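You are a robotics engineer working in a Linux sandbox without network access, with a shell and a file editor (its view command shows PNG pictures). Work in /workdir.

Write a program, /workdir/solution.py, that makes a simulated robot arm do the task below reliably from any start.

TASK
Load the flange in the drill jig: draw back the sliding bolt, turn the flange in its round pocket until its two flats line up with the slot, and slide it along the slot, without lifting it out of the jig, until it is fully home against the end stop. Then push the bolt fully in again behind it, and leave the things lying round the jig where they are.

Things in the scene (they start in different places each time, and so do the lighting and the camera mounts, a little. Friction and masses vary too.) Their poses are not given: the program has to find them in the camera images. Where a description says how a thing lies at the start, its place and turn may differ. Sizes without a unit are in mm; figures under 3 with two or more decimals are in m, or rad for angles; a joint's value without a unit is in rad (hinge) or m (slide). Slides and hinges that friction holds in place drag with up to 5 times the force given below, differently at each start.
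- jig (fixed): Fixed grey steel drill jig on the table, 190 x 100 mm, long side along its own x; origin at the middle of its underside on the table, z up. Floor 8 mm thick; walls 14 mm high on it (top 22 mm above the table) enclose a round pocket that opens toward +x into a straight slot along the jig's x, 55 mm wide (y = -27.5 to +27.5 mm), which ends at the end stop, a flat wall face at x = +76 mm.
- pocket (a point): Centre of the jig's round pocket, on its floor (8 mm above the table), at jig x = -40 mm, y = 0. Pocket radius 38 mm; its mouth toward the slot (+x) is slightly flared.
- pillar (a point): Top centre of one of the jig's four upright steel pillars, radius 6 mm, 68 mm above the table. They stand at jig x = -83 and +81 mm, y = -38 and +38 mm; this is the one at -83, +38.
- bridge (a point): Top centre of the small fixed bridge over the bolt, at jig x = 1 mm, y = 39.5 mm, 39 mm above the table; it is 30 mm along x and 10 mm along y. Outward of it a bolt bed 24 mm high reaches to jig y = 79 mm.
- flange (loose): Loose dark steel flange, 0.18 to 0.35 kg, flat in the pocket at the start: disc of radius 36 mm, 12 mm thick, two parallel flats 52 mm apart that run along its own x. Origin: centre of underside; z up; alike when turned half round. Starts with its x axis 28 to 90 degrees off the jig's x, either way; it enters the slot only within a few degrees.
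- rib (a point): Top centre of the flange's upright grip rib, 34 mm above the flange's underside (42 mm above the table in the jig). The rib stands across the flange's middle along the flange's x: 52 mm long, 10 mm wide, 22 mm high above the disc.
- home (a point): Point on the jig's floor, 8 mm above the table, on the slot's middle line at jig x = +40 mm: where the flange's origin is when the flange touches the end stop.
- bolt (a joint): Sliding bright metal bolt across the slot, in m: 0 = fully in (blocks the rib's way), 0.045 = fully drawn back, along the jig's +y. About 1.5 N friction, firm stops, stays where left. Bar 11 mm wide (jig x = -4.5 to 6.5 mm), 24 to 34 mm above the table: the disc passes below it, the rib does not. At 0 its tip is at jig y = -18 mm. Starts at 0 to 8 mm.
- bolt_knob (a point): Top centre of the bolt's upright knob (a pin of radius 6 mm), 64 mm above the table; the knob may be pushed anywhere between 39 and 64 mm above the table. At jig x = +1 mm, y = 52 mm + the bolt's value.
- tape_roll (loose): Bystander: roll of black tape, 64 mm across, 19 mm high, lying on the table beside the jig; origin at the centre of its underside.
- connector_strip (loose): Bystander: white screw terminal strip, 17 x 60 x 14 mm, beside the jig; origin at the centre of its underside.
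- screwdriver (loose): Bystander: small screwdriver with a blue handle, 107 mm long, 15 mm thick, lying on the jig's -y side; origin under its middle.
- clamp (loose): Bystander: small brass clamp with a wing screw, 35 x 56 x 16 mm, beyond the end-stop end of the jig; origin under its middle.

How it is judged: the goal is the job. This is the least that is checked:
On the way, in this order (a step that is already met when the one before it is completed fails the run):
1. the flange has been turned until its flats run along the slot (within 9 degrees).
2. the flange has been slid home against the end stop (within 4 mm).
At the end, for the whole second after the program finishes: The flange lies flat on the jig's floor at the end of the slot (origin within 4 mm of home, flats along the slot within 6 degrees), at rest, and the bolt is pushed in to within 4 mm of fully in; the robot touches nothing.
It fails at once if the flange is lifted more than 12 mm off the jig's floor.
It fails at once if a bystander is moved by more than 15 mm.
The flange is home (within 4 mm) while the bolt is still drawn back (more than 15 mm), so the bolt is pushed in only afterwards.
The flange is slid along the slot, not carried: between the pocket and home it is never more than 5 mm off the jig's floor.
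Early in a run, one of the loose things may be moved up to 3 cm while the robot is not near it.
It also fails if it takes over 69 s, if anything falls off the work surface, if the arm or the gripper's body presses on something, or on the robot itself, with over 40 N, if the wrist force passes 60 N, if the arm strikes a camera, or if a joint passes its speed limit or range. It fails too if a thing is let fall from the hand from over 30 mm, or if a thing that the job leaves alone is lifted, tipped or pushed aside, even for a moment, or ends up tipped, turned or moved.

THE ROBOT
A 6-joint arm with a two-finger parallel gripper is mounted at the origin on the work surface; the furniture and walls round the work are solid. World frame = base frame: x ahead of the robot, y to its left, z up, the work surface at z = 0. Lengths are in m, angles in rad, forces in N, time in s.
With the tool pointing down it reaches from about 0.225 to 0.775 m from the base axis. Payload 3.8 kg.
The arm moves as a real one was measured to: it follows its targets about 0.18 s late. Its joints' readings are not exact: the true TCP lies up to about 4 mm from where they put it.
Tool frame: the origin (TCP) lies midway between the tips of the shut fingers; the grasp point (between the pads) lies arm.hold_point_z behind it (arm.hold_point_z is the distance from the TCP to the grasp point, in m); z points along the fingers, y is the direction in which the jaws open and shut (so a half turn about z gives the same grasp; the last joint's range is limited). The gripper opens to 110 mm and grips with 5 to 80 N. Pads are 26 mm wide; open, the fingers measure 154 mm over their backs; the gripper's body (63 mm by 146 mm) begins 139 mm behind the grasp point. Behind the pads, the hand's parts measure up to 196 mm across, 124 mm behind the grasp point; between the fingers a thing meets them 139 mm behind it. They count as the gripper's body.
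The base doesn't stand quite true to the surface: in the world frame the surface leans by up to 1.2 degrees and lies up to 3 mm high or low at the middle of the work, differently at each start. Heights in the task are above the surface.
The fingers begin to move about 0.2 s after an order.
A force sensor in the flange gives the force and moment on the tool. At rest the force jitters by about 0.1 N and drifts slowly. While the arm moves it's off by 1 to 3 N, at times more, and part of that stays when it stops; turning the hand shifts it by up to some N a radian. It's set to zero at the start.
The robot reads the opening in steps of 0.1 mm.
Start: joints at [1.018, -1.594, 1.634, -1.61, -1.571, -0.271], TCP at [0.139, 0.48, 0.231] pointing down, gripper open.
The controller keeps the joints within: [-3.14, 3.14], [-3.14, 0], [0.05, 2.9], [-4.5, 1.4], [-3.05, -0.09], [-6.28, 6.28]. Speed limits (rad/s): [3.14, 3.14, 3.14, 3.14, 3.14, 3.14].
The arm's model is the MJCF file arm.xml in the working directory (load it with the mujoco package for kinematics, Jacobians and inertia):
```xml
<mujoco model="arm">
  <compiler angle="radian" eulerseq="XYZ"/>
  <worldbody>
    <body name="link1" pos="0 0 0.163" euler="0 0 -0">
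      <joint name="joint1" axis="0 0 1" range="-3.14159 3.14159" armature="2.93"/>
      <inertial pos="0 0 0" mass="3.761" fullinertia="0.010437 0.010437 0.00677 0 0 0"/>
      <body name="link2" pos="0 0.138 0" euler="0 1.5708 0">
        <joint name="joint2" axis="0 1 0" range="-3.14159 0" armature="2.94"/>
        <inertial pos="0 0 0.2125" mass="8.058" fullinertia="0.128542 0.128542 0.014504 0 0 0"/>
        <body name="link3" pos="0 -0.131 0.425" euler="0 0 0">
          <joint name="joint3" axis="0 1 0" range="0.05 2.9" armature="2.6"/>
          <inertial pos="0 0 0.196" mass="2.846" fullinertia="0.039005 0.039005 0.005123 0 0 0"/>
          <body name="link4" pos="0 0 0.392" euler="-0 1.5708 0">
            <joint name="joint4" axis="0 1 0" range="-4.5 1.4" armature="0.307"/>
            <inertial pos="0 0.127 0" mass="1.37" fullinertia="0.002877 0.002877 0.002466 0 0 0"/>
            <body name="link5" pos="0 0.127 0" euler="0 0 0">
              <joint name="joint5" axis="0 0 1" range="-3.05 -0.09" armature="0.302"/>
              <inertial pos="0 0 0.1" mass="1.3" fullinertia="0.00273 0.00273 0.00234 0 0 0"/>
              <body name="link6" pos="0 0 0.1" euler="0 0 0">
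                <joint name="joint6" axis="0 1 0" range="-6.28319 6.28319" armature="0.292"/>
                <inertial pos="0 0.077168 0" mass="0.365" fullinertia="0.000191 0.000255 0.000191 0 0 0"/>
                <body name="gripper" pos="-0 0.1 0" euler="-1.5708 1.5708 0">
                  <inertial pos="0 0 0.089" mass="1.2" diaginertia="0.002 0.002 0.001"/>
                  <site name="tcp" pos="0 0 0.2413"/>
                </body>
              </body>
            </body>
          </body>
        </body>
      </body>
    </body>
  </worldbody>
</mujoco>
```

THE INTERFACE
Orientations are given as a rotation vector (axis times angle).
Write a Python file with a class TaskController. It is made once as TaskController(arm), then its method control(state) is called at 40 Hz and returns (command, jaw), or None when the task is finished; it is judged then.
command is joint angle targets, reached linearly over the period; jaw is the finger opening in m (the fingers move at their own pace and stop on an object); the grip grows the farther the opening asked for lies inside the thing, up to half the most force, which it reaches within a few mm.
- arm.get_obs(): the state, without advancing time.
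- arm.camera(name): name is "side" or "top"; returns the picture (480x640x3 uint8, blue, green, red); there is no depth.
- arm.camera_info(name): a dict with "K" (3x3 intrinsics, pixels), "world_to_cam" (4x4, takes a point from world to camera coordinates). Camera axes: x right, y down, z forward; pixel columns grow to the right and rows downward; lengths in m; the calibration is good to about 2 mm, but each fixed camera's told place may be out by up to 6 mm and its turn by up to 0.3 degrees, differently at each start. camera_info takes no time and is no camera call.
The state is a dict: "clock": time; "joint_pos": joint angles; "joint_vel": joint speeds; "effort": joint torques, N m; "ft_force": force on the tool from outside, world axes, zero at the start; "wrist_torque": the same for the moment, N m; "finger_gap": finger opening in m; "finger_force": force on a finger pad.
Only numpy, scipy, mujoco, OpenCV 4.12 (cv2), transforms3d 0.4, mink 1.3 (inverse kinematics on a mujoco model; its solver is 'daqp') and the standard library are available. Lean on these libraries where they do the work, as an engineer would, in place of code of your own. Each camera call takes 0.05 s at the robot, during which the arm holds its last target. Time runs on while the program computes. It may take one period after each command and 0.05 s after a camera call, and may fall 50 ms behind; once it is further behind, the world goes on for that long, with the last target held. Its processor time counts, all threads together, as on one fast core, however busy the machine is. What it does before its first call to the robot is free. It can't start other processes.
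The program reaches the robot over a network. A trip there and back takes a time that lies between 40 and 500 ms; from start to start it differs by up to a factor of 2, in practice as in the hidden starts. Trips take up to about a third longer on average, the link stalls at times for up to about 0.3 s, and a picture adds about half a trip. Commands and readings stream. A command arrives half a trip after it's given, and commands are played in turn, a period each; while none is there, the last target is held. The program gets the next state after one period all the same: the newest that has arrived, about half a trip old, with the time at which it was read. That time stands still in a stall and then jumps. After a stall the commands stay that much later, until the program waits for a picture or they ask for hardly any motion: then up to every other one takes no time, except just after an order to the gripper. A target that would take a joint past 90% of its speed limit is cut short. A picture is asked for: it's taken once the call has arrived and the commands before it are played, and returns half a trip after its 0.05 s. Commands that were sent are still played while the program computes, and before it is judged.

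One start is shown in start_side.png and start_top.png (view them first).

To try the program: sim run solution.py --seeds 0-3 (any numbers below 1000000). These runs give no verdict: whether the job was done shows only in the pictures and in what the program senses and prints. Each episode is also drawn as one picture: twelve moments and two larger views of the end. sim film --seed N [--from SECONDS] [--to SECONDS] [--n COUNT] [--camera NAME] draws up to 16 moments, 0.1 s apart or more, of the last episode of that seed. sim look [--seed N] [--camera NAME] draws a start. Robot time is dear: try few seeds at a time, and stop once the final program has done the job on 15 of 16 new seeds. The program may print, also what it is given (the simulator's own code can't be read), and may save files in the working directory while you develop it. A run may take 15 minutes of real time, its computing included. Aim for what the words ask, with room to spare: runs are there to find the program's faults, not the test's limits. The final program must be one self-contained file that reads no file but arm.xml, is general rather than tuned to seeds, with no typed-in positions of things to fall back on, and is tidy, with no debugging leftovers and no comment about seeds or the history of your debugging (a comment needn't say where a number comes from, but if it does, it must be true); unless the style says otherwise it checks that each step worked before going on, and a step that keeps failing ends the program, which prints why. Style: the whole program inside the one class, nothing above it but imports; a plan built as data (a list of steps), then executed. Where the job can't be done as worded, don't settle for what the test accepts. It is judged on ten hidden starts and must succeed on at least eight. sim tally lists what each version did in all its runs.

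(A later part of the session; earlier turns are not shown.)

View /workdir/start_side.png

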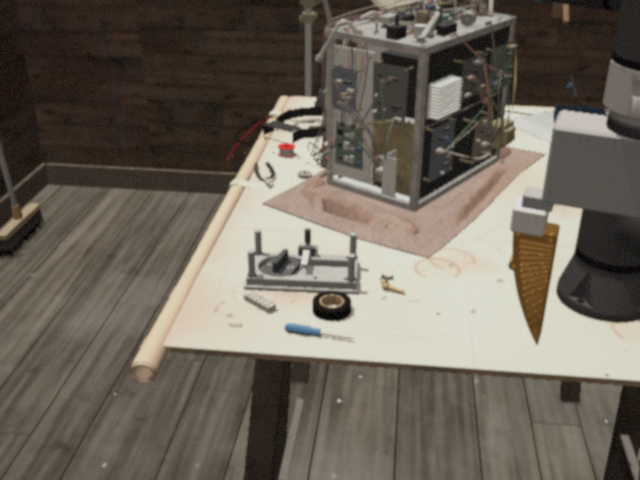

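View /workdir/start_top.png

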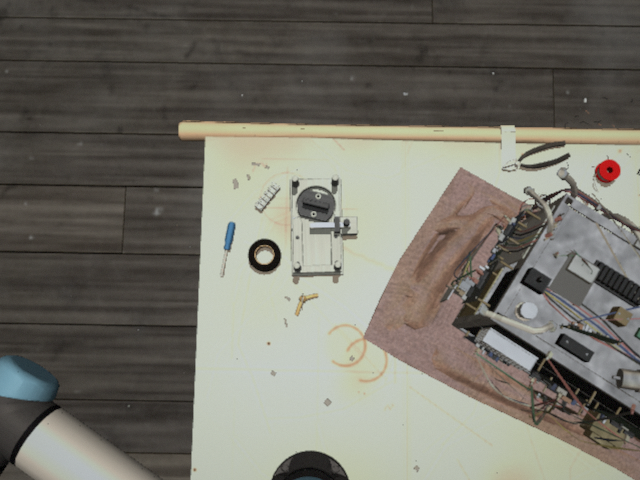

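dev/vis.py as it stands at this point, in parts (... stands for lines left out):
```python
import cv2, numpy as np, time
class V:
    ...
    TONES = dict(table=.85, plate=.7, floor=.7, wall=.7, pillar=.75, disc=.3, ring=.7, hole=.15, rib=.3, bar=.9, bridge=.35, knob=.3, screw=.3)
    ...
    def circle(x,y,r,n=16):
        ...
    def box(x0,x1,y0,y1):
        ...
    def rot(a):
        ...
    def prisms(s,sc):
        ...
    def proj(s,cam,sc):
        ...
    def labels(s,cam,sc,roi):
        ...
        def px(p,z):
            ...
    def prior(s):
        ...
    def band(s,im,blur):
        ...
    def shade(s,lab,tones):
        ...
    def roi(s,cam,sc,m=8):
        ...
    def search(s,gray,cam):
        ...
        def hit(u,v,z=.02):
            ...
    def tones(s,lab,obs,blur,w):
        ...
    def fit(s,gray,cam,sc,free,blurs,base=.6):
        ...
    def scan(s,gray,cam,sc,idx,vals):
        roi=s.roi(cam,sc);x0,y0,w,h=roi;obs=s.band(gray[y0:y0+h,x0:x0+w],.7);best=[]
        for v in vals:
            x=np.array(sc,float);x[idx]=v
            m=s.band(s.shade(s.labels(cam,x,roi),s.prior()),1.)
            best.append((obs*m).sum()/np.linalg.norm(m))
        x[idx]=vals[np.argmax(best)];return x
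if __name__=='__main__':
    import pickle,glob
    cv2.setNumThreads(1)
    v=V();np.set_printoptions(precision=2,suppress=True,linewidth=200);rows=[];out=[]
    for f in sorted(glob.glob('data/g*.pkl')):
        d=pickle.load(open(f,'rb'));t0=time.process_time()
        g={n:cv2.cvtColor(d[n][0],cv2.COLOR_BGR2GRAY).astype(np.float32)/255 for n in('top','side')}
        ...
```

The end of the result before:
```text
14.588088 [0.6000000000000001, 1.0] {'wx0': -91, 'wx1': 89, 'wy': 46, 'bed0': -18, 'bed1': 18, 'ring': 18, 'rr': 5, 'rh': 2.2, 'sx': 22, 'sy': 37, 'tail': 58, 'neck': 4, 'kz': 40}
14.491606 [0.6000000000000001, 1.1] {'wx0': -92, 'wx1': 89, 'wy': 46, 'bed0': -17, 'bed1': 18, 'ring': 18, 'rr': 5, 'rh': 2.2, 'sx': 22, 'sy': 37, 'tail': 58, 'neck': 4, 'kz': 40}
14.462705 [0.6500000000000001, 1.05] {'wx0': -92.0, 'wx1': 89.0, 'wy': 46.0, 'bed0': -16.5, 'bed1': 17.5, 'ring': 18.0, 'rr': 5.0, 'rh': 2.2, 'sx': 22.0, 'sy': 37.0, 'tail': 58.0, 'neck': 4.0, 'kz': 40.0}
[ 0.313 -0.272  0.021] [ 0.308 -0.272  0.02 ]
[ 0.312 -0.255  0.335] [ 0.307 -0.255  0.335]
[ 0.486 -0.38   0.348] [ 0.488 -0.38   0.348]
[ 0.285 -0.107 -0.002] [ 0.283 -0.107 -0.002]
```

```bash
cd /workdir; sed -i "s/G=dict.*/G=dict(wx0=-92,wx1=89,wy=46,bed0=-16.5,bed1=17.5,ring=18,rr=5,rh=2.2,sx=22,sy=37,tail=58,neck=4,kz=40)/" dev/vis.py
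python - <<'E'
v=open('dev/vis.py').read().split("if __name__")[0]
open('dev/exp1.py','w').write(v+'''
import mujoco, mink, pickle
from scipy.spatial.transform import Rotation as Rot
class TaskController(V):
    def __init__(s,arm):
        s.arm=arm;s.m=mujoco.MjModel.from_xml_path('arm.xml');s.cfg=mink.Configuration(s.m);s.fkc=mink.Configuration(s.m)
        s.task=mink.FrameTask('tcp','site',1.,1.);s.g=s.run();s.log=[];s.tag=''
    def fk(s,q):
        s.fkc.update(q);T=s.fkc.get_transform_frame_to_world('tcp','site').as_matrix();return T[:3,3]*1000,Rot.from_matrix(T[:3,:3])
    def control(s,st):
        s.st=st
        try: next(s.g)
        except StopIteration:
            pickle.dump(s.log,open('/workdir/data/exp_%d.pk'%s.sc[0],'wb'));return None
        R=s.J*s.R
        s.task.set_target(mink.SE3.from_rotation_and_translation(mink.SO3.from_matrix(R.as_matrix()),(s.J.apply(s.p)+s.o)/1000))
        for _ in range(2): s.cfg.integrate_inplace(mink.solve_ik(s.cfg,[s.task],1.,'daqp',1e-9,limits=[]),1.)
        s.pm=s.J.inv().apply(s.fk(st['joint_pos'])[0]-s.o);s.f=s.J.inv().apply(st['ft_force'])
        s.log.append((s.tag,st['clock'],s.p.copy(),s.pm,s.f,s.jaw,st['finger_gap'],st['finger_force'],s.J.inv().apply(st['wrist_torque'])))
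        return s.cfg.q.copy(),s.jaw/1000
    def move(s,p,R,T):
        p0,R0=s.p.copy(),s.R;dr=(R*R0.inv()).as_rotvec();n=int(T*40)
        for i in range(1,n+1):
            u=i/n;u=u**3*(10-15*u+6*u*u);s.p=p0+u*(np.array(p)-p0);s.R=Rot.from_rotvec(dr*u)*R0;yield
    def wait(s,T):
        for _ in range(int(T*40)):yield
    def ori(s,yaw,lean=0): return Rot.from_euler('x',lean,degrees=True)*Rot.from_euler('xz',[180,yaw],degrees=True)
    def run(s):
        cam=s.arm.camera_info('top');g=cv2.cvtColor(s.arm.camera('top'),cv2.COLOR_BGR2GRAY).astype(np.float32)/255
        c=s.search(g,cam);sc=[c[0][1],c[0][2],0,c[0][3],-40,0,0,4]
        sc=s.scan(g,cam,sc,6,np.arange(0,180,10));sc,q=s.fit(g,cam,sc,[0,1,3],[2,2,1])
        sc=s.scan(g,cam,sc,6,np.arange(0,180,10));sc,q=s.fit(g,cam,sc,[0,1,3,4,5,6,7],[1,.7,.5,.5,.5]);s.sc=sc;print(sc)
        s.J=Rot.from_euler('z',sc[3],degrees=True);s.o=sc[:3];s.cfg.update(s.st['joint_pos'])
        p,R=s.fk(s.st['joint_pos']);s.p=s.J.inv().apply(p-s.o);s.R=s.J.inv()*R;s.jaw=0;print(s.R.as_euler('xyz',degrees=True))
        A=s.ori(-90)
        s.tag='go';yield from s.move([45,0,100],A,3);yield from s.move([45,0,22],A,1.2);yield from s.wait(.8);print(s.cfg.q)
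        s.tag='z';f0=s.f.copy()
        while s.f[2]-f0[2]<3 and s.p[2]>-5: s.p[2]-=4/40;yield
        yield from s.wait(1.);z0=s.pm[2]-8;print('z0',z0)
        s.tag='up';yield from s.move([45,0,85],A,1.);s.jaw=44;B=s.ori(-90,20)
        yield from s.move([1,52+sc[7],85+z0],B,1.2);yield from s.move([1,52+sc[7]+3,49+z0],B,1.);yield from s.wait(.8)
        s.tag='close';f0=s.f.copy()
        while abs(s.f[0]-f0[0])<4 and s.jaw>10: s.jaw-=8/40;yield
        yield from s.wait(1.);gap=s.st['finger_gap']*1000;dx=np.sign(s.f[0]-f0[0])*(gap-12)/2;print('dx',dx)
        s.tag='centre';yield from s.move(s.p+[dx,0,0],B,.6);yield from s.wait(.6)
        s.tag='grip'
        while s.jaw>10.5: s.jaw-=8/40;yield
        yield from s.wait(1.);s.arm.camera('side')
        s.tag='pull';yield from s.move(s.p+[0,32-sc[7],0],B,1.5);yield from s.wait(.6);f0=s.f.copy()
        s.tag='stop'
        for _ in range(240):
            s.p[1]+=4/40;yield
            if s.f[1]-f0[1]<-8:break
        yield from s.wait(1.);s.tag='open';s.jaw=40;yield from s.wait(1.5)
''')
open('dev/plot.py','w').write('''
import pickle,sys,numpy as np
np.set_printoptions(precision=2,suppress=True,linewidth=200)
L=pickle.load(open(sys.argv[1],'rb'));k=int(sys.argv[2])
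for i,l in enumerate(L):
    if i%k==0 and (len(sys.argv)<4 or l[0] in sys.argv[3].split(',')): print(l[0],'%.2f'%l[1],l[2],l[3],l[4],'%.1f %.1f %.1f'%(l[5],l[6]*1000,l[7]),l[8])
''')
E
sim run dev/exp1.py --seeds 7; ls data/exp*; python dev/plot.py data/exp_*.pk 5
```

```text
seed 7: ran (33.11 s, 0.63 s of it while the program computed)
  peaks (forces smoothed over 0.04 s; joint_speed as a share of its limit): {'wrist_N': 17.17, 'joint_speed': 0.34}
  printed:
    [516.92484274 -73.62517516   0.         164.43962183 -40.89765995
       0.56292614 129.57747383   6.56062702]
    [ 1.79999936e+02 -2.59161597e-04  8.94146567e+01]
    [-0.41366559 -1.48576382  2.09140916 -2.17644538 -1.57079685  1.4287069 ]
    z0 -0.02048880094470551
    dx -0.931
seed 7 drawn, picture: /workdir/pics/film_13_7.png
1 run
data/exp_516.pk
go 0.00 [ 512.62 -432.23  231.1 ] [ 512.63 -432.23  231.1 ] [0. 0. 0.] 0.0 110.6 0.0 [-0.01  0.   -0.01]
go 0.89 [ 512.09 -431.73  230.95] [ 512.63 -432.23  231.1 ] [ 0.11 -0.01 -0.1 ] 0.0 110.6 0.0 [0.01 0.   0.01]
go 1.02 [ 509.5  -429.34  230.22] [ 512.59 -432.21  231.09] [ 0.21  0.   -0.15] 0.0 110.6 0.0 [ 0.  0. -0.]
go 1.15 [ 503.64 -423.93  228.58] [ 512.23 -431.88  230.99] [ 0.15 -0.64 -0.33] 0.0 96.3 0.0 [-0.04 -0.03 -0.  ]
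go 1.26 [ 493.68 -414.72  225.79] [ 510.79 -430.55  230.58] [ 0.41 -0.71  0.54] 0.0 54.8 0.0 [-0.05 -0.06 -0.  ]
go 1.27 [ 479.18 -401.32  221.72] [ 510.43 -430.21  230.47] [ 0.43 -0.52  0.09] 0.0 48.0 0.0 [-0.04 -0.05  0.  ]
go 1.52 [ 460.02 -383.61  216.35] [ 500.92 -421.43  227.83] [-0.63 -0.07  0.67] 0.0 0.5 0.0 [0.05 0.05 0.  ]
go 1.64 [ 436.37 -361.74  209.72] [ 495.5  -416.51  226.35] [ 1.7  -0.55  0.58] 0.0 0.4 0.0 [-0.11 -0.11 -0.01]
go 1.77 [ 408.64 -336.11  201.95] [ 483.9  -405.94  223.13] [-0.73  1.12  0.86] 0.0 0.4 0.0 [-0.09 -0.09 -0.  ]
go 1.90 [ 377.45 -307.29  193.2 ] [ 465.47 -389.22  218.13] [-0.63 -0.48 -0.64] 0.0 0.4 0.0 [-0.07 -0.07  0.  ]
go 2.02 [ 343.59 -275.99  183.71] [ 444.86 -370.52  212.51] [-1.88  0.32  0.32] 0.0 0.4 0.0 [-0.05 -0.06 -0.  ]
go 2.15 [ 307.95 -243.05  173.72] [ 416.77 -345.    204.8 ] [-1.03  1.1  -1.99] 0.0 0.4 0.0 [-0.03 -0.05  0.01]
go 2.27 [ 271.51 -209.36  163.5 ] [ 386.66 -317.62  196.46] [1.09 1.47 0.61] 0.0 0.4 0.0 [ 0.01 -0.02  0.01]
go 2.38 [ 235.26 -175.86  153.34] [ 360.47 -293.76  189.15] [-0.3   1.04 -0.94] 0.0 0.4 0.0 [ 0.04 -0.01  0.03]
go 2.52 [ 200.22 -143.47  143.52] [ 321.12 -257.83  178.09] [-0.91  3.19 -0.16] 0.0 0.4 0.0 [ 0.07 -0.01  0.02]
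go 2.64 [ 167.33 -113.07  134.3 ] [ 285.2  -224.91  167.95] [-0.19  4.52 -0.13] 0.0 0.4 0.0 [0.11 0.   0.04]
go 2.77 [137.44 -85.45 125.92] [ 249.17 -191.73  157.75] [-0.88  5.32 -0.33] 0.0 0.4 0.0 [ 0.13 -0.    0.05]
go 2.90 [111.28 -61.27 118.58] [ 211.66 -157.01  147.29] [ 3.14  6.2  -1.37] 0.0 0.4 0.0 [ 0.15 -0.02  0.05]
go 3.02 [ 89.39 -41.03 112.44] [ 180.61 -127.97  138.53] [ 2.48  6.34 -0.08] 0.0 0.4 0.0 [0.18 0.   0.07]
go 3.15 [ 72.08 -25.03 107.59] [147.93 -97.27 129.35] [ 1.35  6.46 -0.26] 0.0 0.4 0.0 [ 0.2  -0.01  0.08]
go 3.26 [ 59.43 -13.34 104.05] [124.21 -74.89 122.67] [ 2.36  7.95 -0.32] 0.0 0.4 0.0 [ 0.2  -0.01  0.09]
go 3.39 [ 51.19  -5.72 101.73] [ 99.13 -51.15 115.53] [5.13 6.06 0.47] 0.0 0.4 0.0 [0.2  0.01 0.08]
go 3.52 [ 46.76  -1.62 100.49] [ 78.99 -32.09 109.76] [4.23 5.05 0.59] 0.0 0.4 0.0 [ 0.2  -0.01  0.1 ]
go 3.64 [ 45.16  -0.15 100.05] [ 65.61 -19.41 105.9 ] [ 4.87  4.49 -0.77] 0.0 0.4 0.0 [ 0.21 -0.03  0.09]
go 3.77 [45.    0.   99.99] [ 55.52  -9.87 102.98] [ 4.71  4.69 -0.07] 0.0 0.4 0.0 [ 0.19 -0.04  0.1 ]
go 3.88 [45.    0.   98.75] [ 50.01  -4.67 101.39] [5.09 5.02 0.05] 0.0 0.4 0.0 [ 0.17 -0.06  0.09]
go 4.02 [45.    0.   93.54] [ 46.41  -1.28 100.38] [ 4.72  4.42 -0.16] 0.0 0.4 0.0 [ 0.15 -0.08  0.09]
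go 4.15 [45.    0.   83.63] [45.32 -0.3  99.82] [5.71 4.82 0.35] 0.0 0.4 0.0 [ 0.12 -0.11  0.09]
go 4.28 [45.    0.   70.05] [44.99 -0.06 97.7 ] [4.69 4.84 0.45] 0.0 0.4 0.0 [ 0.12 -0.1   0.09]
go 4.40 [45.    0.   54.93] [44.88 -0.01 91.91] [4.54 5.31 0.62] 0.0 0.4 0.0 [ 0.12 -0.11  0.08]
go 4.53 [45.    0.   40.85] [44.81  0.02 81.93] [5.49 4.84 0.67] 0.0 0.4 0.0 [ 0.11 -0.11  0.09]
go 4.65 [45.    0.   30.07] [44.78  0.03 68.76] [5.41 4.96 0.18] 0.0 0.4 0.0 [ 0.12 -0.1   0.1 ]
go 4.76 [45.    0.   23.92] [44.81  0.02 56.24] [5.51 5.14 0.28] 0.0 0.4 0.0 [ 0.12 -0.1   0.1 ]
go 4.90 [45.    0.   22.05] [44.91  0.02 41.05] [5.36 5.49 0.18] 0.0 0.4 0.0 [ 0.13 -0.1   0.11]
go 5.03 [45.  0. 22.] [45.02  0.   30.95] [4.86 4.63 0.37] 0.0 0.4 0.0 [ 0.11 -0.1   0.09]
go 5.14 [45.  0. 22.] [45.01  0.01 25.42] [5.02 4.95 0.22] 0.0 0.4 0.0 [ 0.13 -0.1   0.1 ]
go 5.27 [45.  0. 22.] [45.07 -0.01 22.88] [4.87 4.98 0.76] 0.0 0.4 0.0 [ 0.12 -0.09  0.1 ]
go 5.40 [45.  0. 22.] [45.03 -0.   22.19] [5.09 4.93 0.49] 0.0 0.4 0.0 [ 0.12 -0.1   0.09]
go 5.53 [45.  0. 22.] [45.01 -0.   22.05] [5.17 4.9  0.28] 0.0 0.4 0.0 [ 0.12 -0.1   0.1 ]
go 5.65 [45.  0. 22.] [45.   -0.   22.01] [5.35 5.15 0.74] 0.0 0.4 0.0 [ 0.12 -0.12  0.11]
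z 5.77 [45.   0.  21.9] [45. -0. 22.] [4.94 5.22 0.64] 0.0 0.4 0.0 [ 0.12 -0.12  0.09]
z 5.89 [45.   0.  21.4] [45. -0. 22.] [5.3  4.97 0.46] 0.0 0.4 0.0 [ 0.12 -0.11  0.1 ]
z 6.02 [45.   0.  20.9] [44.99  0.   21.93] [4.81 4.96 0.53] 0.0 0.4 0.0 [ 0.12 -0.1   0.09]
z 6.15 [45.   0.  20.4] [44.99  0.01 21.57] [4.8  4.52 0.46] 0.0 0.4 0.0 [ 0.13 -0.11  0.1 ]
z 6.28 [45.   0.  19.9] [45.    0.   21.12] [5.18 4.46 0.68] 0.0 0.4 0.0 [ 0.11 -0.09  0.09]
z 6.40 [45.   0.  19.4] [44.99  0.   20.64] [5.13 4.79 0.55] 0.0 0.4 0.0 [ 0.12 -0.11  0.09]
z 6.52 [45.   0.  18.9] [44.99 -0.   20.18] [5.09 5.03 0.72] 0.0 0.4 0.0 [ 0.11 -0.12  0.08]
z 6.65 [45.   0.  18.4] [45.    0.   19.65] [4.58 4.38 1.06] 0.0 0.4 0.0 [ 0.11 -0.11  0.09]
z 6.78 [45.   0.  17.9] [45.    0.01 19.15] [5.16 5.06 0.51] 0.0 0.4 0.0 [ 0.11 -0.12  0.1 ]
z 6.90 [45.   0.  17.4] [45.    0.   18.65] [5.15 4.95 0.52] 0.0 0.4 0.0 [ 0.11 -0.1   0.1 ]
z 7.03 [45.   0.  16.9] [45.    0.01 18.15] [5.03 4.88 0.88] 0.0 0.4 0.0 [ 0.11 -0.1   0.1 ]
z 7.15 [45.   0.  16.4] [45.    0.   17.65] [5.37 5.33 0.74] 0.0 0.4 0.0 [ 0.12 -0.11  0.09]
z 7.27 [45.   0.  15.9] [45.    0.   17.18] [5.1 4.8 1.1] 0.0 0.4 0.0 [ 0.11 -0.1   0.08]
z 7.40 [45.   0.  15.4] [45.    0.01 16.64] [4.96 4.58 0.6 ] 0.0 0.4 0.0 [ 0.11 -0.11  0.08]
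z 7.53 [45.   0.  14.9] [44.99  0.   16.15] [5.15 4.5  0.78] 0.0 0.4 0.0 [ 0.11 -0.12  0.1 ]
z 7.65 [45.   0.  14.4] [45.    0.01 15.65] [4.84 4.61 0.32] 0.0 0.4 0.0 [ 0.1  -0.11  0.08]
z 7.78 [45.   0.  13.9] [45.    0.   15.14] [5.03 4.9  0.87] 0.0 0.4 0.0 [ 0.11 -0.12  0.08]
z 7.90 [45.   0.  13.4] [45.   -0.   14.65] [5.23 4.67 0.25] 0.0 0.4 0.0 [ 0.12 -0.1   0.1 ]
z 8.03 [45.   0.  12.9] [45.   -0.   14.14] [4.75 5.07 0.95] 0.0 0.4 0.0 [ 0.12 -0.1   0.11]
z 8.12 [45.   0.  12.4] [45.    0.   13.75] [5.2  4.6  0.67] 0.0 0.4 0.0 [ 0.1  -0.11  0.1 ]
z 8.27 [45.   0.  11.9] [45.    0.   13.18] [5.2  5.36 0.64] 0.0 0.4 0.0 [ 0.12 -0.11  0.09]
z 8.40 [45.   0.  11.4] [45.    0.   12.65] [4.92 5.11 0.36] 0.0 0.4 0.0 [ 0.12 -0.11  0.09]
z 8.52 [45.   0.  10.9] [45.    0.   12.18] [4.78 5.2  0.54] 0.0 0.4 0.0 [ 0.13 -0.11  0.09]
z 8.62 [45.   0.  10.4] [45.    0.   11.75] [4.9  4.81 0.64] 0.0 0.4 0.0 [ 0.13 -0.1   0.1 ]
z 8.78 [45.   0.   9.9] [44.99 -0.   11.15] [4.98 5.   0.29] 0.0 0.4 0.0 [ 0.12 -0.1   0.1 ]
z 8.89 [45.   0.   9.4] [45.   -0.   10.68] [4.91 4.86 0.01] 0.0 0.4 0.0 [ 0.12 -0.1   0.09]
z 9.02 [45.   0.   8.9] [45.   -0.   10.18] [5.36 4.47 0.61] 0.0 0.4 0.0 [ 0.12 -0.1   0.1 ]
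z 9.15 [45.   0.   8.4] [45.    0.    9.65] [4.81 4.9  0.27] 0.0 0.4 0.0 [ 0.11 -0.11  0.08]
z 9.27 [45.   0.   7.9] [45.   -0.    9.18] [ 5.11  5.01 -0.02] 0.0 0.4 0.0 [ 0.12 -0.12  0.11]
z 9.40 [45.   0.   7.4] [44.93  0.01  8.73] [6.07 4.88 3.26] 0.0 0.4 1.5 [ 0.09 -0.39  0.11]
z 9.53 [45.   0.   7.3] [44.84  0.02  8.4 ] [8.01 4.95 8.01] 0.0 0.4 3.9 [ 0.03 -0.97  0.09]
z 9.65 [45.   0.   7.3] [44.74  0.03  8.12] [ 9.9   4.66 13.6 ] 0.0 0.4 6.5 [-0.03 -1.65  0.1 ]
z 9.77 [45.   0.   7.3] [44.68  0.03  8.01] [10.93  4.32 16.04] 0.0 0.4 7.6 [-0.06 -2.    0.1 ]
z 9.90 [45.   0.   7.3] [44.67  0.03  7.98] [10.91  4.34 16.34] 0.0 0.4 8.0 [-0.07 -2.12  0.09]
z 10.00 [45.   0.   7.3] [44.67  0.03  7.98] [11.48  4.31 16.45] 0.0 0.4 8.0 [-0.06 -2.14  0.1 ]
z 10.13 [45.   0.   7.3] [44.67  0.03  7.98] [11.21  4.19 16.55] 0.0 0.4 8.0 [-0.08 -2.15  0.1 ]
z 10.27 [45.   0.   7.3] [44.67  0.03  7.97] [10.95  4.33 16.6 ] 0.0 0.4 8.1 [-0.06 -2.16  0.09]
z 10.40 [45.   0.   7.3] [44.66  0.04  7.97] [11.13  4.7  16.89] 0.0 0.4 8.1 [-0.06 -2.15  0.1 ]
up 10.51 [45.    0.    7.97] [44.66  0.03  7.98] [11.31  4.53 16.72] 0.0 0.4 8.1 [-0.06 -2.16  0.1 ]
up 10.65 [45.    0.   13.43] [44.66  0.03  7.99] [11.1   4.35 16.57] 0.0 0.4 8.0 [-0.07 -2.13  0.08]
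up 10.76 [45.    0.   25.57] [44.78  0.01  8.3 ] [9.07 4.96 9.98] 0.0 0.4 4.9 [-0.02 -1.4   0.11]
up 10.90 [45.    0.   42.51] [45.13 -0.01 11.92] [ 5.01  4.5  -0.58] 0.0 0.4 0.0 [ 0.13 -0.11  0.11]
up 11.03 [45.    0.   60.33] [45.09 -0.01 21.4 ] [ 4.37  4.2  -1.03] 0.0 0.4 0.0 [ 0.12 -0.1   0.1 ]
up 11.13 [45.    0.   74.77] [44.92  0.02 33.74] [ 5.47  4.61 -1.3 ] 0.0 0.4 0.0 [ 0.12 -0.09  0.1 ]
up 11.28 [45.    0.   82.93] [44.78  0.03 51.99] [5.11 4.91 0.38] 0.0 0.4 0.0 [ 0.12 -0.09  0.08]
up 11.37 [45.    0.   84.99] [44.7   0.04 63.48] [ 5.55  4.53 -0.74] 0.0 0.4 0.0 [ 0.13 -0.09  0.1 ]
up 11.37 [44.78  0.3  85.  ] [44.7   0.04 63.48] [ 5.55  4.53 -0.74] 44.0 0.4 0.0 [ 0.13 -0.09  0.1 ]
up 11.62 [42.85  2.86 85.  ] [44.79  0.02 82.11] [4.72 4.93 0.46] 44.0 0.4 0.0 [ 0.14 -0.11  0.09]
up 11.77 [38.3   8.91 85.  ] [44.95  0.01 83.93] [ 4.71  5.48 -0.75] 44.0 0.4 0.0 [ 0.14 -0.07  0.09]
up 11.90 [31.35 18.17 84.99] [44.95  0.   84.7 ] [ 5.45  4.19 -0.43] 44.0 0.4 0.0 [ 0.11 -0.1   0.1 ]
up 12.03 [23.   29.28 84.99] [44.34  0.92 84.92] [ 4.99  4.5  -0.18] 44.0 17.4 0.0 [ 0.12 -0.13  0.09]
up 12.15 [14.65 40.39 84.99] [42.01  4.13 84.91] [ 5.62  4.56 -0.35] 44.0 41.9 0.0 [ 0.06 -0.15  0.1 ]
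up 12.28 [ 7.7  49.65 84.98] [37.37 10.44 84.9 ] [ 5.02  4.46 -0.03] 44.0 43.8 0.0 [-0.06 -0.15  0.08]
up 12.40 [ 3.15 55.7  84.98] [30.63 19.54 84.81] [5.77 4.04 0.33] 44.0 44.0 0.0 [-0.18 -0.14  0.06]
up 12.53 [ 1.22 58.26 84.98] [22.7  30.18 84.72] [5.34 4.46 0.14] 44.0 44.0 0.0 [-0.36 -0.11  0.06]
up 12.65 [ 1.   58.56 84.97] [14.83 40.6  84.68] [5.64 2.81 0.39] 44.0 44.0 0.0 [-0.52 -0.09  0.06]
up 12.78 [ 1.   58.64 84.02] [ 8.28 49.16 84.7 ] [5.14 4.01 0.32] 44.0 44.0 0.0 [-0.66 -0.07  0.05]
up 12.90 [ 1.   58.96 80.24] [ 3.94 54.76 84.77] [5.41 3.18 0.93] 44.0 44.0 0.0 [-0.73 -0.08  0.05]
up 13.02 [ 1.   59.51 73.55] [ 1.97 57.28 84.85] [4.72 3.45 0.55] 44.0 44.0 0.0 [-0.77 -0.1   0.05]
up 13.13 [ 1.   60.2  65.29] [ 1.25 58.21 84.51] [5.46 3.57 1.4 ] 44.0 44.0 0.0 [-0.77 -0.11  0.03]
up 13.28 [ 1.   60.86 57.45] [ 0.98 58.77 81.93] [5.12 3.8  1.07] 44.0 44.0 0.0 [-0.78 -0.11  0.06]
up 13.40 [ 1.   61.32 51.82] [ 0.97 59.23 76.77] [5.43 4.3  1.12] 44.0 44.0 0.0 [-0.79 -0.12  0.05]
up 13.53 [ 1.   61.53 49.29] [ 0.93 59.84 69.59] [5.22 4.06 0.69] 44.0 44.0 0.0 [-0.79 -0.12  0.04]
up 13.65 [ 1.   61.56 48.98] [ 0.96 60.49 61.82] [5.25 4.57 0.73] 44.0 44.0 0.0 [-0.8  -0.14  0.05]
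up 13.75 [ 1.   61.56 48.98] [ 1.01 60.93 56.39] [4.93 3.89 0.47] 44.0 44.0 0.0 [-0.79 -0.12  0.06]
up 13.89 [ 1.   61.56 48.98] [ 1.06 61.35 51.36] [4.99 3.95 0.34] 44.0 44.0 0.0 [-0.81 -0.13  0.06]
up 14.03 [ 1.   61.56 48.98] [ 1.05 61.51 49.55] [5.16 3.09 0.75] 44.0 44.0 0.0 [-0.79 -0.13  0.04]
up 14.13 [ 1.   61.56 48.98] [ 1.02 61.54 49.14] [4.97 4.06 0.93] 44.0 44.0 0.0 [-0.79 -0.1   0.06]
up 14.26 [ 1.   61.56 48.98] [ 1.01 61.55 49.02] [5.22 3.95 0.92] 44.0 44.0 0.0 [-0.78 -0.1   0.04]
up 14.39 [ 1.   61.56 48.98] [ 1.   61.56 48.99] [5.32 4.09 1.13] 44.0 44.0 0.0 [-0.79 -0.12  0.04]
close 14.52 [ 1.   61.56 48.98] [ 1.   61.56 48.98] [5.27 4.15 0.87] 43.2 44.0 0.0 [-0.81 -0.12  0.07]
close 14.65 [ 1.   61.56 48.98] [ 1.   61.56 48.98] [5.   4.04 1.28] 42.2 44.0 0.0 [-0.78 -0.11  0.04]
close 14.78 [ 1.   61.56 48.98] [ 1.   61.56 48.98] [5.12 4.   1.2 ] 41.2 43.8 0.0 [-0.79 -0.12  0.05]
close 14.88 [ 1.   61.56 48.98] [ 0.99 61.56 48.98] [4.85 4.09 1.12] 40.2 43.2 0.0 [-0.8  -0.11  0.05]
close 15.03 [ 1.   61.56 48.98] [ 0.99 61.56 48.98] [5.18 3.88 0.8 ] 39.2 42.1 0.0 [-0.79 -0.13  0.05]
close 15.15 [ 1.   61.56 48.98] [ 1.   61.56 48.98] [5.17 3.59 0.55] 38.2 41.1 0.0 [-0.78 -0.13  0.05]
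close 15.22 [ 1.   61.56 48.98] [ 0.99 61.55 48.98] [4.7  3.96 0.76] 37.2 40.6 0.0 [-0.78 -0.12  0.05]
close 15.39 [ 1.   61.56 48.98] [ 1.   61.55 48.98] [4.63 4.04 1.14] 36.2 39.2 0.0 [-0.78 -0.12  0.04]
close 15.53 [ 1.   61.56 48.98] [ 1.   61.55 48.98] [5.14 3.81 0.61] 35.2 38.2 0.0 [-0.78 -0.12  0.05]
close 15.65 [ 1.   61.56 48.98] [ 1.   61.56 48.98] [4.96 3.77 1.08] 34.2 37.4 0.0 [-0.79 -0.11  0.05]
close 15.78 [ 1.   61.56 48.98] [ 1.   61.56 48.98] [4.87 3.74 0.34] 33.2 36.4 0.0 [-0.79 -0.12  0.04]
close 15.89 [ 1.   61.56 48.98] [ 1.   61.55 48.98] [5.16 4.21 0.63] 32.2 35.5 0.0 [-0.78 -0.11  0.05]
close 16.02 [ 1.   61.56 48.98] [ 1.   61.55 48.98] [5.03 4.   0.84] 31.2 34.4 0.0 [-0.78 -0.12  0.05]
close 16.13 [ 1.   61.56 48.98] [ 1.   61.56 48.97] [5.13 4.06 0.39] 30.2 33.6 0.0 [-0.8  -0.12  0.05]
close 16.27 [ 1.   61.56 48.98] [ 0.99 61.55 48.98] [5.2  3.96 0.53] 29.2 32.5 0.0 [-0.78 -0.12  0.04]
close 16.40 [ 1.   61.56 48.98] [ 1.   61.56 48.98] [5.37 4.17 0.96] 28.2 31.4 0.0 [-0.78 -0.13  0.05]
close 16.52 [ 1.   61.56 48.98] [ 1.   61.56 48.98] [4.78 3.85 1.05] 27.2 30.4 0.0 [-0.78 -0.11  0.06]
close 16.63 [ 1.   61.56 48.98] [ 1.   61.55 48.97] [5.09 4.26 0.89] 26.2 29.6 0.0 [-0.79 -0.12  0.05]
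close 16.77 [ 1.   61.56 48.98] [ 1.   61.56 48.98] [5.2  4.07 0.74] 25.2 28.5 0.0 [-0.79 -0.12  0.04]
close 16.89 [ 1.   61.56 48.98] [ 1.   61.56 48.98] [5.13 3.96 0.81] 24.2 27.5 0.0 [-0.8  -0.12  0.05]
close 17.02 [ 1.   61.56 48.98] [ 1.   61.56 48.98] [5.09 3.88 1.09] 23.2 26.4 0.0 [-0.78 -0.11  0.05]
close 17.15 [ 1.   61.56 48.98] [ 1.   61.56 48.97] [4.75 4.64 0.8 ] 22.2 25.3 0.0 [-0.77 -0.13  0.04]
close 17.27 [ 1.   61.56 48.98] [ 1.   61.56 48.98] [4.84 3.72 0.66] 21.2 24.5 0.0 [-0.78 -0.11  0.04]
close 17.40 [ 1.   61.56 48.98] [ 1.   61.56 48.98] [5.23 4.22 0.81] 20.2 23.4 0.0 [-0.79 -0.1   0.06]
close 17.52 [ 1.   61.56 48.98] [ 1.   61.56 48.98] [4.91 4.16 0.58] 19.2 22.5 0.0 [-0.78 -0.13  0.05]
close 17.64 [ 1.   61.56 48.98] [ 1.   61.56 48.98] [4.77 3.88 0.72] 18.2 21.5 0.0 [-0.78 -0.13  0.04]
close 17.77 [ 1.   61.56 48.98] [ 1.   61.56 48.98] [5.14 3.92 0.74] 17.2 20.4 0.0 [-0.78 -0.12  0.05]
close 17.90 [ 1.   61.56 48.98] [ 1.   61.55 48.98] [4.75 3.74 0.8 ] 16.2 19.5 0.0 [-0.79 -0.1   0.05]
close 18.02 [ 1.   61.56 48.98] [ 1.   61.56 48.98] [5.08 4.16 1.11] 15.2 18.4 0.0 [-0.78 -0.11  0.04]
close 18.12 [ 1.   61.56 48.98] [ 1.   61.56 48.97] [5.43 3.91 0.89] 14.2 17.7 0.0 [-0.78 -0.1   0.06]
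close 18.27 [ 1.   61.56 48.98] [ 1.   61.55 48.98] [5.41 4.27 0.9 ] 13.2 16.4 0.0 [-0.79 -0.12  0.04]
close 18.40 [ 1.   61.56 48.98] [ 1.   61.56 48.98] [5.3  4.05 1.11] 12.2 15.3 0.0 [-0.79 -0.12  0.05]
close 18.52 [ 1.   61.56 48.98] [ 1.01 61.56 48.98] [5.2  3.79 0.81] 11.2 14.4 0.1 [-0.79 -0.17  0.03]
close 18.65 [ 1.   61.56 48.98] [ 1.11 61.56 48.93] [6.13 3.61 0.92] 10.2 13.4 0.6 [-0.78 -0.48 -0.09]
close 18.76 [ 1.   61.56 48.98] [ 1.22 61.57 48.87] [7.46 4.15 1.49] 10.0 12.6 1.1 [-0.76 -0.83 -0.21]
close 18.90 [ 1.   61.56 48.98] [ 1.42 61.58 48.8 ] [9.37 3.77 2.  ] 10.0 11.5 2.2 [-0.68 -1.49 -0.45]
close 19.02 [ 1.   61.56 48.98] [ 1.68 61.6  48.72] [12.03  3.97  3.77] 10.0 10.5 4.2 [-0.57 -2.38 -0.77]
close 19.15 [ 1.   61.56 48.98] [ 1.78 61.6  48.71] [12.48  3.56  4.2 ] 10.0 10.1 5.5 [-0.56 -2.57 -0.83]
close 19.27 [ 1.   61.56 48.98] [ 1.79 61.6  48.71] [12.74  3.95  4.5 ] 10.0 10.1 5.6 [-0.56 -2.58 -0.84]
close 19.40 [ 1.   61.56 48.98] [ 1.79 61.59 48.71] [12.54  3.77  4.01] 10.0 10.1 5.6 [-0.54 -2.58 -0.83]
close 19.52 [ 1.   61.56 48.98] [ 1.79 61.59 48.7 ] [12.92  3.88  3.73] 10.0 10.1 5.6 [-0.56 -2.58 -0.86]
close 19.65 [ 1.   61.56 48.98] [ 1.79 61.59 48.71] [12.96  3.6   3.94] 10.0 10.1 5.6 [-0.55 -2.57 -0.84]
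centre 19.77 [ 0.97 61.56 48.98] [ 1.78 61.59 48.71] [12.74  3.47  3.94] 10.0 10.1 5.6 [-0.55 -2.59 -0.84]
centre 19.90 [ 0.74 61.56 48.98] [ 1.78 61.6  48.71] [12.71  3.77  4.09] 10.0 10.1 5.6 [-0.55 -2.59 -0.85]
centre 20.01 [ 0.39 61.56 48.98] [ 1.78 61.59 48.7 ] [13.11  3.9   4.28] 10.0 10.1 5.7 [-0.55 -2.68 -0.87]
centre 20.15 [ 0.13 61.56 48.98] [ 1.69 61.6  48.68] [14.65  2.88  5.31] 10.0 10.1 6.2 [-0.5  -3.12 -1.05]
centre 20.27 [ 0.07 61.56 48.98] [ 1.58 61.6  48.64] [16.6   2.73  6.13] 10.0 10.1 7.0 [-0.46 -3.81 -1.29]
centre 20.38 [ 0.07 61.56 48.98] [ 1.5  61.6  48.59] [17.92  2.96  7.25] 10.0 10.1 7.6 [-0.41 -4.25 -1.44]
centre 20.52 [ 0.07 61.56 48.98] [ 1.46 61.61 48.57] [19.29  2.61  7.85] 10.0 10.1 8.0 [-0.39 -4.55 -1.56]
centre 20.64 [ 0.07 61.56 48.98] [ 1.45 61.61 48.57] [19.35  2.59  8.2 ] 10.0 10.1 8.0 [-0.38 -4.61 -1.58]
centre 20.77 [ 0.07 61.56 48.98] [ 1.44 61.61 48.57] [19.05  2.91  8.13] 10.0 10.1 8.0 [-0.38 -4.62 -1.57]
grip 20.89 [ 0.07 61.56 48.98] [ 1.44 61.6  48.57] [19.12  2.84  7.78] 10.0 10.1 8.1 [-0.37 -4.63 -1.59]
grip 21.02 [ 0.07 61.56 48.98] [ 1.44 61.6  48.57] [19.16  2.82  8.13] 10.0 10.1 8.1 [-0.38 -4.64 -1.58]
grip 21.15 [ 0.07 61.56 48.98] [ 1.44 61.61 48.57] [19.19  3.12  7.86] 10.0 10.1 8.1 [-0.38 -4.64 -1.59]
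grip 21.27 [ 0.07 61.56 48.98] [ 1.44 61.6  48.57] [19.19  2.92  8.05] 10.0 10.1 8.1 [-0.38 -4.63 -1.59]
grip 21.38 [ 0.07 61.56 48.98] [ 1.44 61.6  48.57] [19.06  2.71  8.03] 10.0 10.1 8.1 [-0.38 -4.63 -1.6 ]
grip 21.52 [ 0.07 61.56 48.98] [ 1.44 61.61 48.57] [18.92  2.82  7.93] 10.0 10.1 8.1 [-0.37 -4.63 -1.58]
grip 21.65 [ 0.07 61.56 48.98] [ 1.44 61.61 48.57] [19.03  2.86  7.93] 10.0 10.1 8.1 [-0.39 -4.63 -1.59]
grip 21.77 [ 0.07 61.56 48.98] [ 1.44 61.61 48.57] [18.91  2.74  8.08] 10.0 10.1 8.1 [-0.38 -4.65 -1.58]
pull 21.90 [ 0.07 61.56 48.98] [ 1.44 61.6  48.57] [19.33  2.95  8.45] 10.0 10.1 8.1 [-0.38 -4.63 -1.58]
pull 22.30 [ 0.07 61.78 48.98] [ 1.44 61.61 48.57] [19.53  2.68  8.01] 10.0 10.1 8.1 [-0.37 -4.64 -1.61]
pull 22.44 [ 0.07 62.73 48.98] [ 1.44 61.62 48.57] [18.9   3.07  8.25] 10.0 10.1 8.1 [-0.39 -4.63 -1.6 ]
pull 22.57 [ 0.07 64.66 48.98] [ 1.44 61.72 48.53] [19.05  1.49  7.86] 10.0 10.1 8.0 [-0.82 -4.58 -1.58]
pull 22.68 [ 0.07 67.54 48.98] [ 1.44 62.18 48.52] [18.92  1.31  8.15] 10.0 10.1 8.0 [-0.83 -4.6  -1.59]
pull 22.81 [ 0.07 71.14 48.98] [ 1.44 63.62 48.5 ] [18.74  0.83  7.16] 10.0 10.1 7.9 [-0.87 -4.53 -1.57]
pull 22.94 [ 0.07 75.07 48.98] [ 1.43 66.14 48.48] [19.11  0.99  7.08] 10.0 10.1 7.8 [-0.93 -4.45 -1.55]
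pull 23.06 [ 0.07 78.92 48.98] [ 1.44 69.09 48.45] [19.12  0.74  6.01] 10.0 10.1 7.7 [-1.01 -4.38 -1.5 ]
pull 23.18 [ 0.07 82.27 48.98] [ 1.43 72.75 48.41] [18.32  0.7   6.04] 10.0 10.1 7.6 [-1.07 -4.23 -1.46]
pull 23.32 [ 0.07 84.79 48.98] [ 1.43 76.45 48.38] [17.62  0.92  4.2 ] 10.0 10.1 7.4 [-1.17 -4.1  -1.42]
pull 23.44 [ 0.07 86.32 48.98] [ 1.43 79.54 48.34] [17.61  1.12  4.05] 10.0 10.1 7.3 [-1.21 -4.01 -1.38]
pull 23.57 [ 0.07 86.93 48.98] [ 1.42 82.68 48.32] [17.23  0.99  4.13] 10.0 10.1 7.1 [-1.27 -3.9  -1.35]
pull 23.68 [ 0.07 87.   48.98] [ 1.42 84.47 48.3 ] [16.49  0.72  3.71] 10.0 10.1 7.1 [-1.3  -3.82 -1.32]
pull 23.82 [ 0.07 87.   48.98] [ 1.42 86.01 48.29] [16.95  0.63  2.94] 10.0 10.1 7.0 [-1.32 -3.76 -1.31]
pull 23.93 [ 0.07 87.   48.98] [ 1.42 86.53 48.27] [16.67  0.82  3.14] 10.0 10.1 7.0 [-1.34 -3.76 -1.3 ]
pull 24.07 [ 0.07 87.   48.98] [ 1.42 86.7  48.28] [16.44  0.85  2.46] 10.0 10.1 7.0 [-1.34 -3.76 -1.29]
pull 24.18 [ 0.07 87.   48.98] [ 1.43 86.73 48.27] [16.61  0.96  2.89] 10.0 10.1 7.0 [-1.34 -3.77 -1.3 ]
stop 24.31 [ 0.07 87.2  48.98] [ 1.43 86.73 48.27] [16.64  0.97  2.82] 10.0 10.1 7.0 [-1.34 -3.77 -1.29]
stop 24.45 [ 0.07 87.7  48.98] [ 1.42 86.74 48.28] [16.86  0.69  2.83] 10.0 10.1 7.0 [-1.34 -3.76 -1.29]
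stop 24.57 [ 0.07 88.2  48.98] [ 1.41 86.9  48.28] [16.79  1.16  2.95] 10.0 10.1 7.0 [-1.35 -3.75 -1.29]
stop 24.68 [ 0.07 88.7  48.98] [ 1.42 87.2  48.27] [16.61  0.8   2.76] 10.0 10.1 7.0 [-1.37 -3.75 -1.29]
stop 24.82 [ 0.07 89.2  48.98] [ 1.42 87.72 48.26] [16.5   0.76  3.21] 10.0 10.1 7.0 [-1.36 -3.72 -1.27]
stop 24.94 [ 0.07 89.7  48.98] [ 1.42 88.21 48.26] [16.11  0.4   2.63] 10.0 10.1 6.9 [-1.38 -3.71 -1.28]
stop 25.06 [ 0.07 90.2  48.98] [ 1.42 88.67 48.25] [16.71  0.84  3.03] 10.0 10.1 6.9 [-1.38 -3.7  -1.27]
stop 25.20 [ 0.07 90.7  48.98] [ 1.42 89.22 48.25] [15.92  0.67  2.96] 10.0 10.1 6.9 [-1.4  -3.68 -1.26]
stop 25.31 [ 0.07 91.2  48.98] [ 1.42 89.64 48.25] [16.47  0.73  2.98] 10.0 10.1 6.9 [-1.42 -3.67 -1.26]
stop 25.45 [ 0.07 91.7  48.98] [ 1.42 90.2  48.24] [16.24  0.67  3.01] 10.0 10.1 6.9 [-1.43 -3.65 -1.25]
stop 25.57 [ 0.07 92.2  48.98] [ 1.42 90.7  48.24] [16.56  1.07  3.18] 10.0 10.1 6.8 [-1.42 -3.63 -1.25]
stop 25.69 [ 0.07 92.7  48.98] [ 1.42 91.16 48.23] [15.84  1.05  2.62] 10.0 10.1 6.8 [-1.45 -3.61 -1.24]
stop 25.82 [ 0.07 93.2  48.98] [ 1.41 91.66 48.23] [16.08  0.69  2.47] 10.0 10.1 6.8 [-1.46 -3.6  -1.24]
stop 25.95 [ 0.07 93.7  48.98] [ 1.41 92.19 48.22] [16.56  0.94  2.15] 10.0 10.1 6.8 [-1.45 -3.6  -1.22]
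stop 26.07 [ 0.07 94.2  48.98] [ 1.41 92.69 48.22] [16.31  0.68  2.08] 10.0 10.1 6.8 [-1.48 -3.57 -1.22]
stop 26.19 [ 0.07 94.7  48.98] [ 1.41 93.15 48.22] [16.32  0.76  2.1 ] 10.0 10.1 6.7 [-1.48 -3.55 -1.22]
stop 26.31 [ 0.07 95.2  48.98] [ 1.41 93.62 48.21] [16.    0.58  1.76] 10.0 10.1 6.7 [-1.51 -3.53 -1.23]
stop 26.45 [ 0.07 95.7  48.98] [ 1.41 94.18 48.21] [16.18  0.64  1.77] 10.0 10.1 6.7 [-1.51 -3.51 -1.2 ]
stop 26.57 [ 0.07 96.2  48.98] [ 1.41 94.68 48.2 ] [15.37  0.25  1.46] 10.0 10.1 6.7 [-1.51 -3.5  -1.2 ]
stop 26.69 [ 0.07 96.7  48.98] [ 1.41 95.14 48.19] [15.73  0.6   1.45] 10.0 10.1 6.7 [-1.51 -3.49 -1.21]
stop 26.82 [ 0.07 97.2  48.98] [ 1.41 95.67 48.19] [15.83  0.18  1.16] 10.0 10.1 6.7 [-1.53 -3.46 -1.2 ]
stop 26.95 [ 0.07 97.7  48.98] [ 1.41 96.16 48.19] [15.56  0.84  1.27] 10.0 10.1 6.6 [-1.54 -3.44 -1.19]
stop 27.07 [ 0.07 98.2  48.98] [ 1.4  96.66 48.18] [15.56  0.6   1.27] 10.0 10.1 6.6 [-1.54 -3.44 -1.19]
stop 27.18 [ 0.07 98.7  48.98] [ 1.41 97.09 48.17] [15.34  1.33  1.39] 10.0 10.1 6.6 [-1.56 -3.42 -1.18]
stop 27.32 [ 0.07 99.2  48.98] [ 1.41 97.66 48.17] [15.47  0.77  1.27] 10.0 10.1 6.6 [-1.58 -3.4  -1.17]
stop 27.45 [ 0.07 99.7  48.98] [ 1.41 98.15 48.16] [15.55  0.78  0.93] 10.0 10.1 6.6 [-1.58 -3.38 -1.15]
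stop 27.56 [  0.07 100.2   48.98] [ 1.41 98.59 48.16] [15.33  0.54  1.12] 10.0 10.1 6.5 [-1.58 -3.37 -1.17]
stop 27.70 [  0.07 100.7   48.98] [ 1.41 99.15 48.16] [15.46  0.95  1.17] 10.0 10.1 6.5 [-1.59 -3.35 -1.15]
stop 27.82 [  0.07 101.2   48.98] [ 1.4  99.65 48.15] [15.28  0.88  1.03] 10.0 10.1 6.5 [-1.59 -3.36 -1.15]
stop 27.94 [  0.07 101.7   48.98] [  1.41 100.11  48.15] [15.53  0.41  0.9 ] 10.0 10.1 6.5 [-1.62 -3.31 -1.13]
stop 28.07 [  0.07 102.2   48.98] [  1.4  100.51  48.14] [15.24 -0.27  1.42] 10.0 10.1 6.5 [-1.87 -3.36 -1.17]
stop 28.20 [  0.07 102.7   48.98] [  1.39 100.72  48.13] [16.01 -1.48  1.9 ] 10.0 10.1 6.7 [-2.3  -3.52 -1.22]
stop 28.32 [  0.07 103.2   48.98] [  1.38 101.    48.11] [16.05 -3.26  2.6 ] 10.0 10.1 6.8 [-2.73 -3.59 -1.25]
stop 28.43 [  0.07 103.7   48.98] [  1.38 101.25  48.08] [16.28 -5.03  3.09] 10.0 10.1 6.8 [-3.08 -3.62 -1.27]
stop 28.57 [  0.07 104.2   48.98] [  1.37 101.64  48.05] [16.58 -6.56  3.79] 10.0 10.1 6.9 [-3.56 -3.66 -1.29]
stop 28.69 [  0.07 104.7   48.98] [  1.37 102.06  48.02] [16.28 -6.41  3.11] 10.0 10.1 6.8 [-3.67 -3.58 -1.27]
stop 28.82 [  0.07 105.2   48.98] [  1.37 102.55  47.99] [15.83 -6.57  2.31] 10.0 10.1 6.7 [-3.66 -3.51 -1.22]
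stop 28.93 [  0.07 105.7   48.98] [  1.38 102.96  47.97] [15.56 -6.31  2.21] 10.0 10.1 6.7 [-3.7  -3.46 -1.21]
stop 29.06 [  0.07 106.2   48.98] [  1.38 103.45  47.95] [15.6  -7.1   2.25] 10.0 10.1 6.7 [-3.85 -3.44 -1.19]
stop 29.20 [  0.07 106.7   48.98] [  1.38 104.01  47.93] [15.25 -7.31  1.52] 10.0 10.1 6.7 [-3.88 -3.37 -1.17]
stop 29.32 [  0.07 106.7   48.98] [  1.37 104.45  47.92] [15.58 -6.31  1.55] 10.0 10.1 6.7 [-3.75 -3.36 -1.17]
stop 29.43 [  0.07 106.7   48.98] [  1.38 104.88  47.91] [15.44 -6.8   1.31] 10.0 10.1 6.7 [-3.83 -3.34 -1.14]
stop 29.57 [  0.07 106.7   48.98] [  1.37 105.27  47.9 ] [15.14 -6.36  1.17] 10.0 10.1 6.6 [-3.84 -3.28 -1.13]
stop 29.69 [  0.07 106.7   48.98] [  1.37 105.35  47.9 ] [15.24 -7.16  1.4 ] 10.0 10.1 6.7 [-4.01 -3.34 -1.15]
stop 29.82 [  0.07 106.7   48.98] [  1.37 105.36  47.91] [15.51 -7.26  1.44] 10.0 10.1 6.7 [-3.99 -3.33 -1.15]
stop 29.93 [  0.07 106.7   48.98] [  1.37 105.37  47.9 ] [15.58 -7.2   1.44] 10.0 10.1 6.7 [-4.01 -3.32 -1.15]
stop 30.07 [  0.07 106.7   48.98] [  1.37 105.37  47.89] [15.47 -6.86  1.45] 10.0 10.1 6.7 [-4.01 -3.35 -1.14]
stop 30.20 [  0.07 106.7   48.98] [  1.37 105.37  47.9 ] [15.76 -7.04  1.29] 10.0 10.1 6.7 [-4.   -3.33 -1.14]
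open 30.32 [  0.07 106.7   48.98] [  1.37 105.37  47.9 ] [15.16 -7.42  1.08] 40.0 10.1 6.7 [-4.01 -3.33 -1.16]
open 30.45 [  0.07 106.7   48.98] [  1.37 105.37  47.9 ] [15.22 -6.9   1.36] 40.0 10.1 6.7 [-4.01 -3.31 -1.13]
open 30.57 [  0.07 106.7   48.98] [  0.94 105.86  48.23] [4.93 4.31 0.6 ] 40.0 14.9 0.0 [-0.69 -0.12  0.05]
open 30.69 [  0.07 106.7   48.98] [  0.06 106.67  48.98] [5.46 3.49 0.65] 40.0 37.7 0.0 [-0.8  -0.12  0.04]
open 30.82 [  0.07 106.7   48.98] [  0.07 106.7   48.98] [5.46 3.56 0.61] 40.0 39.9 0.0 [-0.79 -0.13  0.06]
open 30.93 [  0.07 106.7   48.98] [  0.07 106.7   48.98] [5.68 3.61 0.52] 40.0 40.0 0.0 [-0.8  -0.12  0.04]
open 31.07 [  0.07 106.7   48.98] [  0.07 106.7   48.99] [5.26 3.59 0.55] 40.0 40.0 0.0 [-0.8  -0.12  0.05]
open 31.19 [  0.07 106.7   48.98] [  0.07 106.7   48.98] [5.73 3.77 0.69] 40.0 40.0 0.0 [-0.79 -0.12  0.05]
open 31.32 [  0.07 106.7   48.98] [  0.07 106.7   48.98] [5.29 3.74 0.64] 40.0 40.0 0.0 [-0.8  -0.12  0.03]
open 31.45 [  0.07 106.7   48.98] [  0.07 106.7   48.98] [5.48 3.71 0.38] 40.0 40.0 0.0 [-0.8  -0.13  0.04]
open 31.57 [  0.07 106.7   48.98] [  0.07 106.7   48.98] [5.52 3.44 0.65] 40.0 40.0 0.0 [-0.79 -0.12  0.05]
open 31.69 [  0.07 106.7   48.98] [  0.07 106.7   48.98] [5.78 3.11 0.55] 40.0 40.0 0.0 [-0.81 -0.12  0.05]
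```

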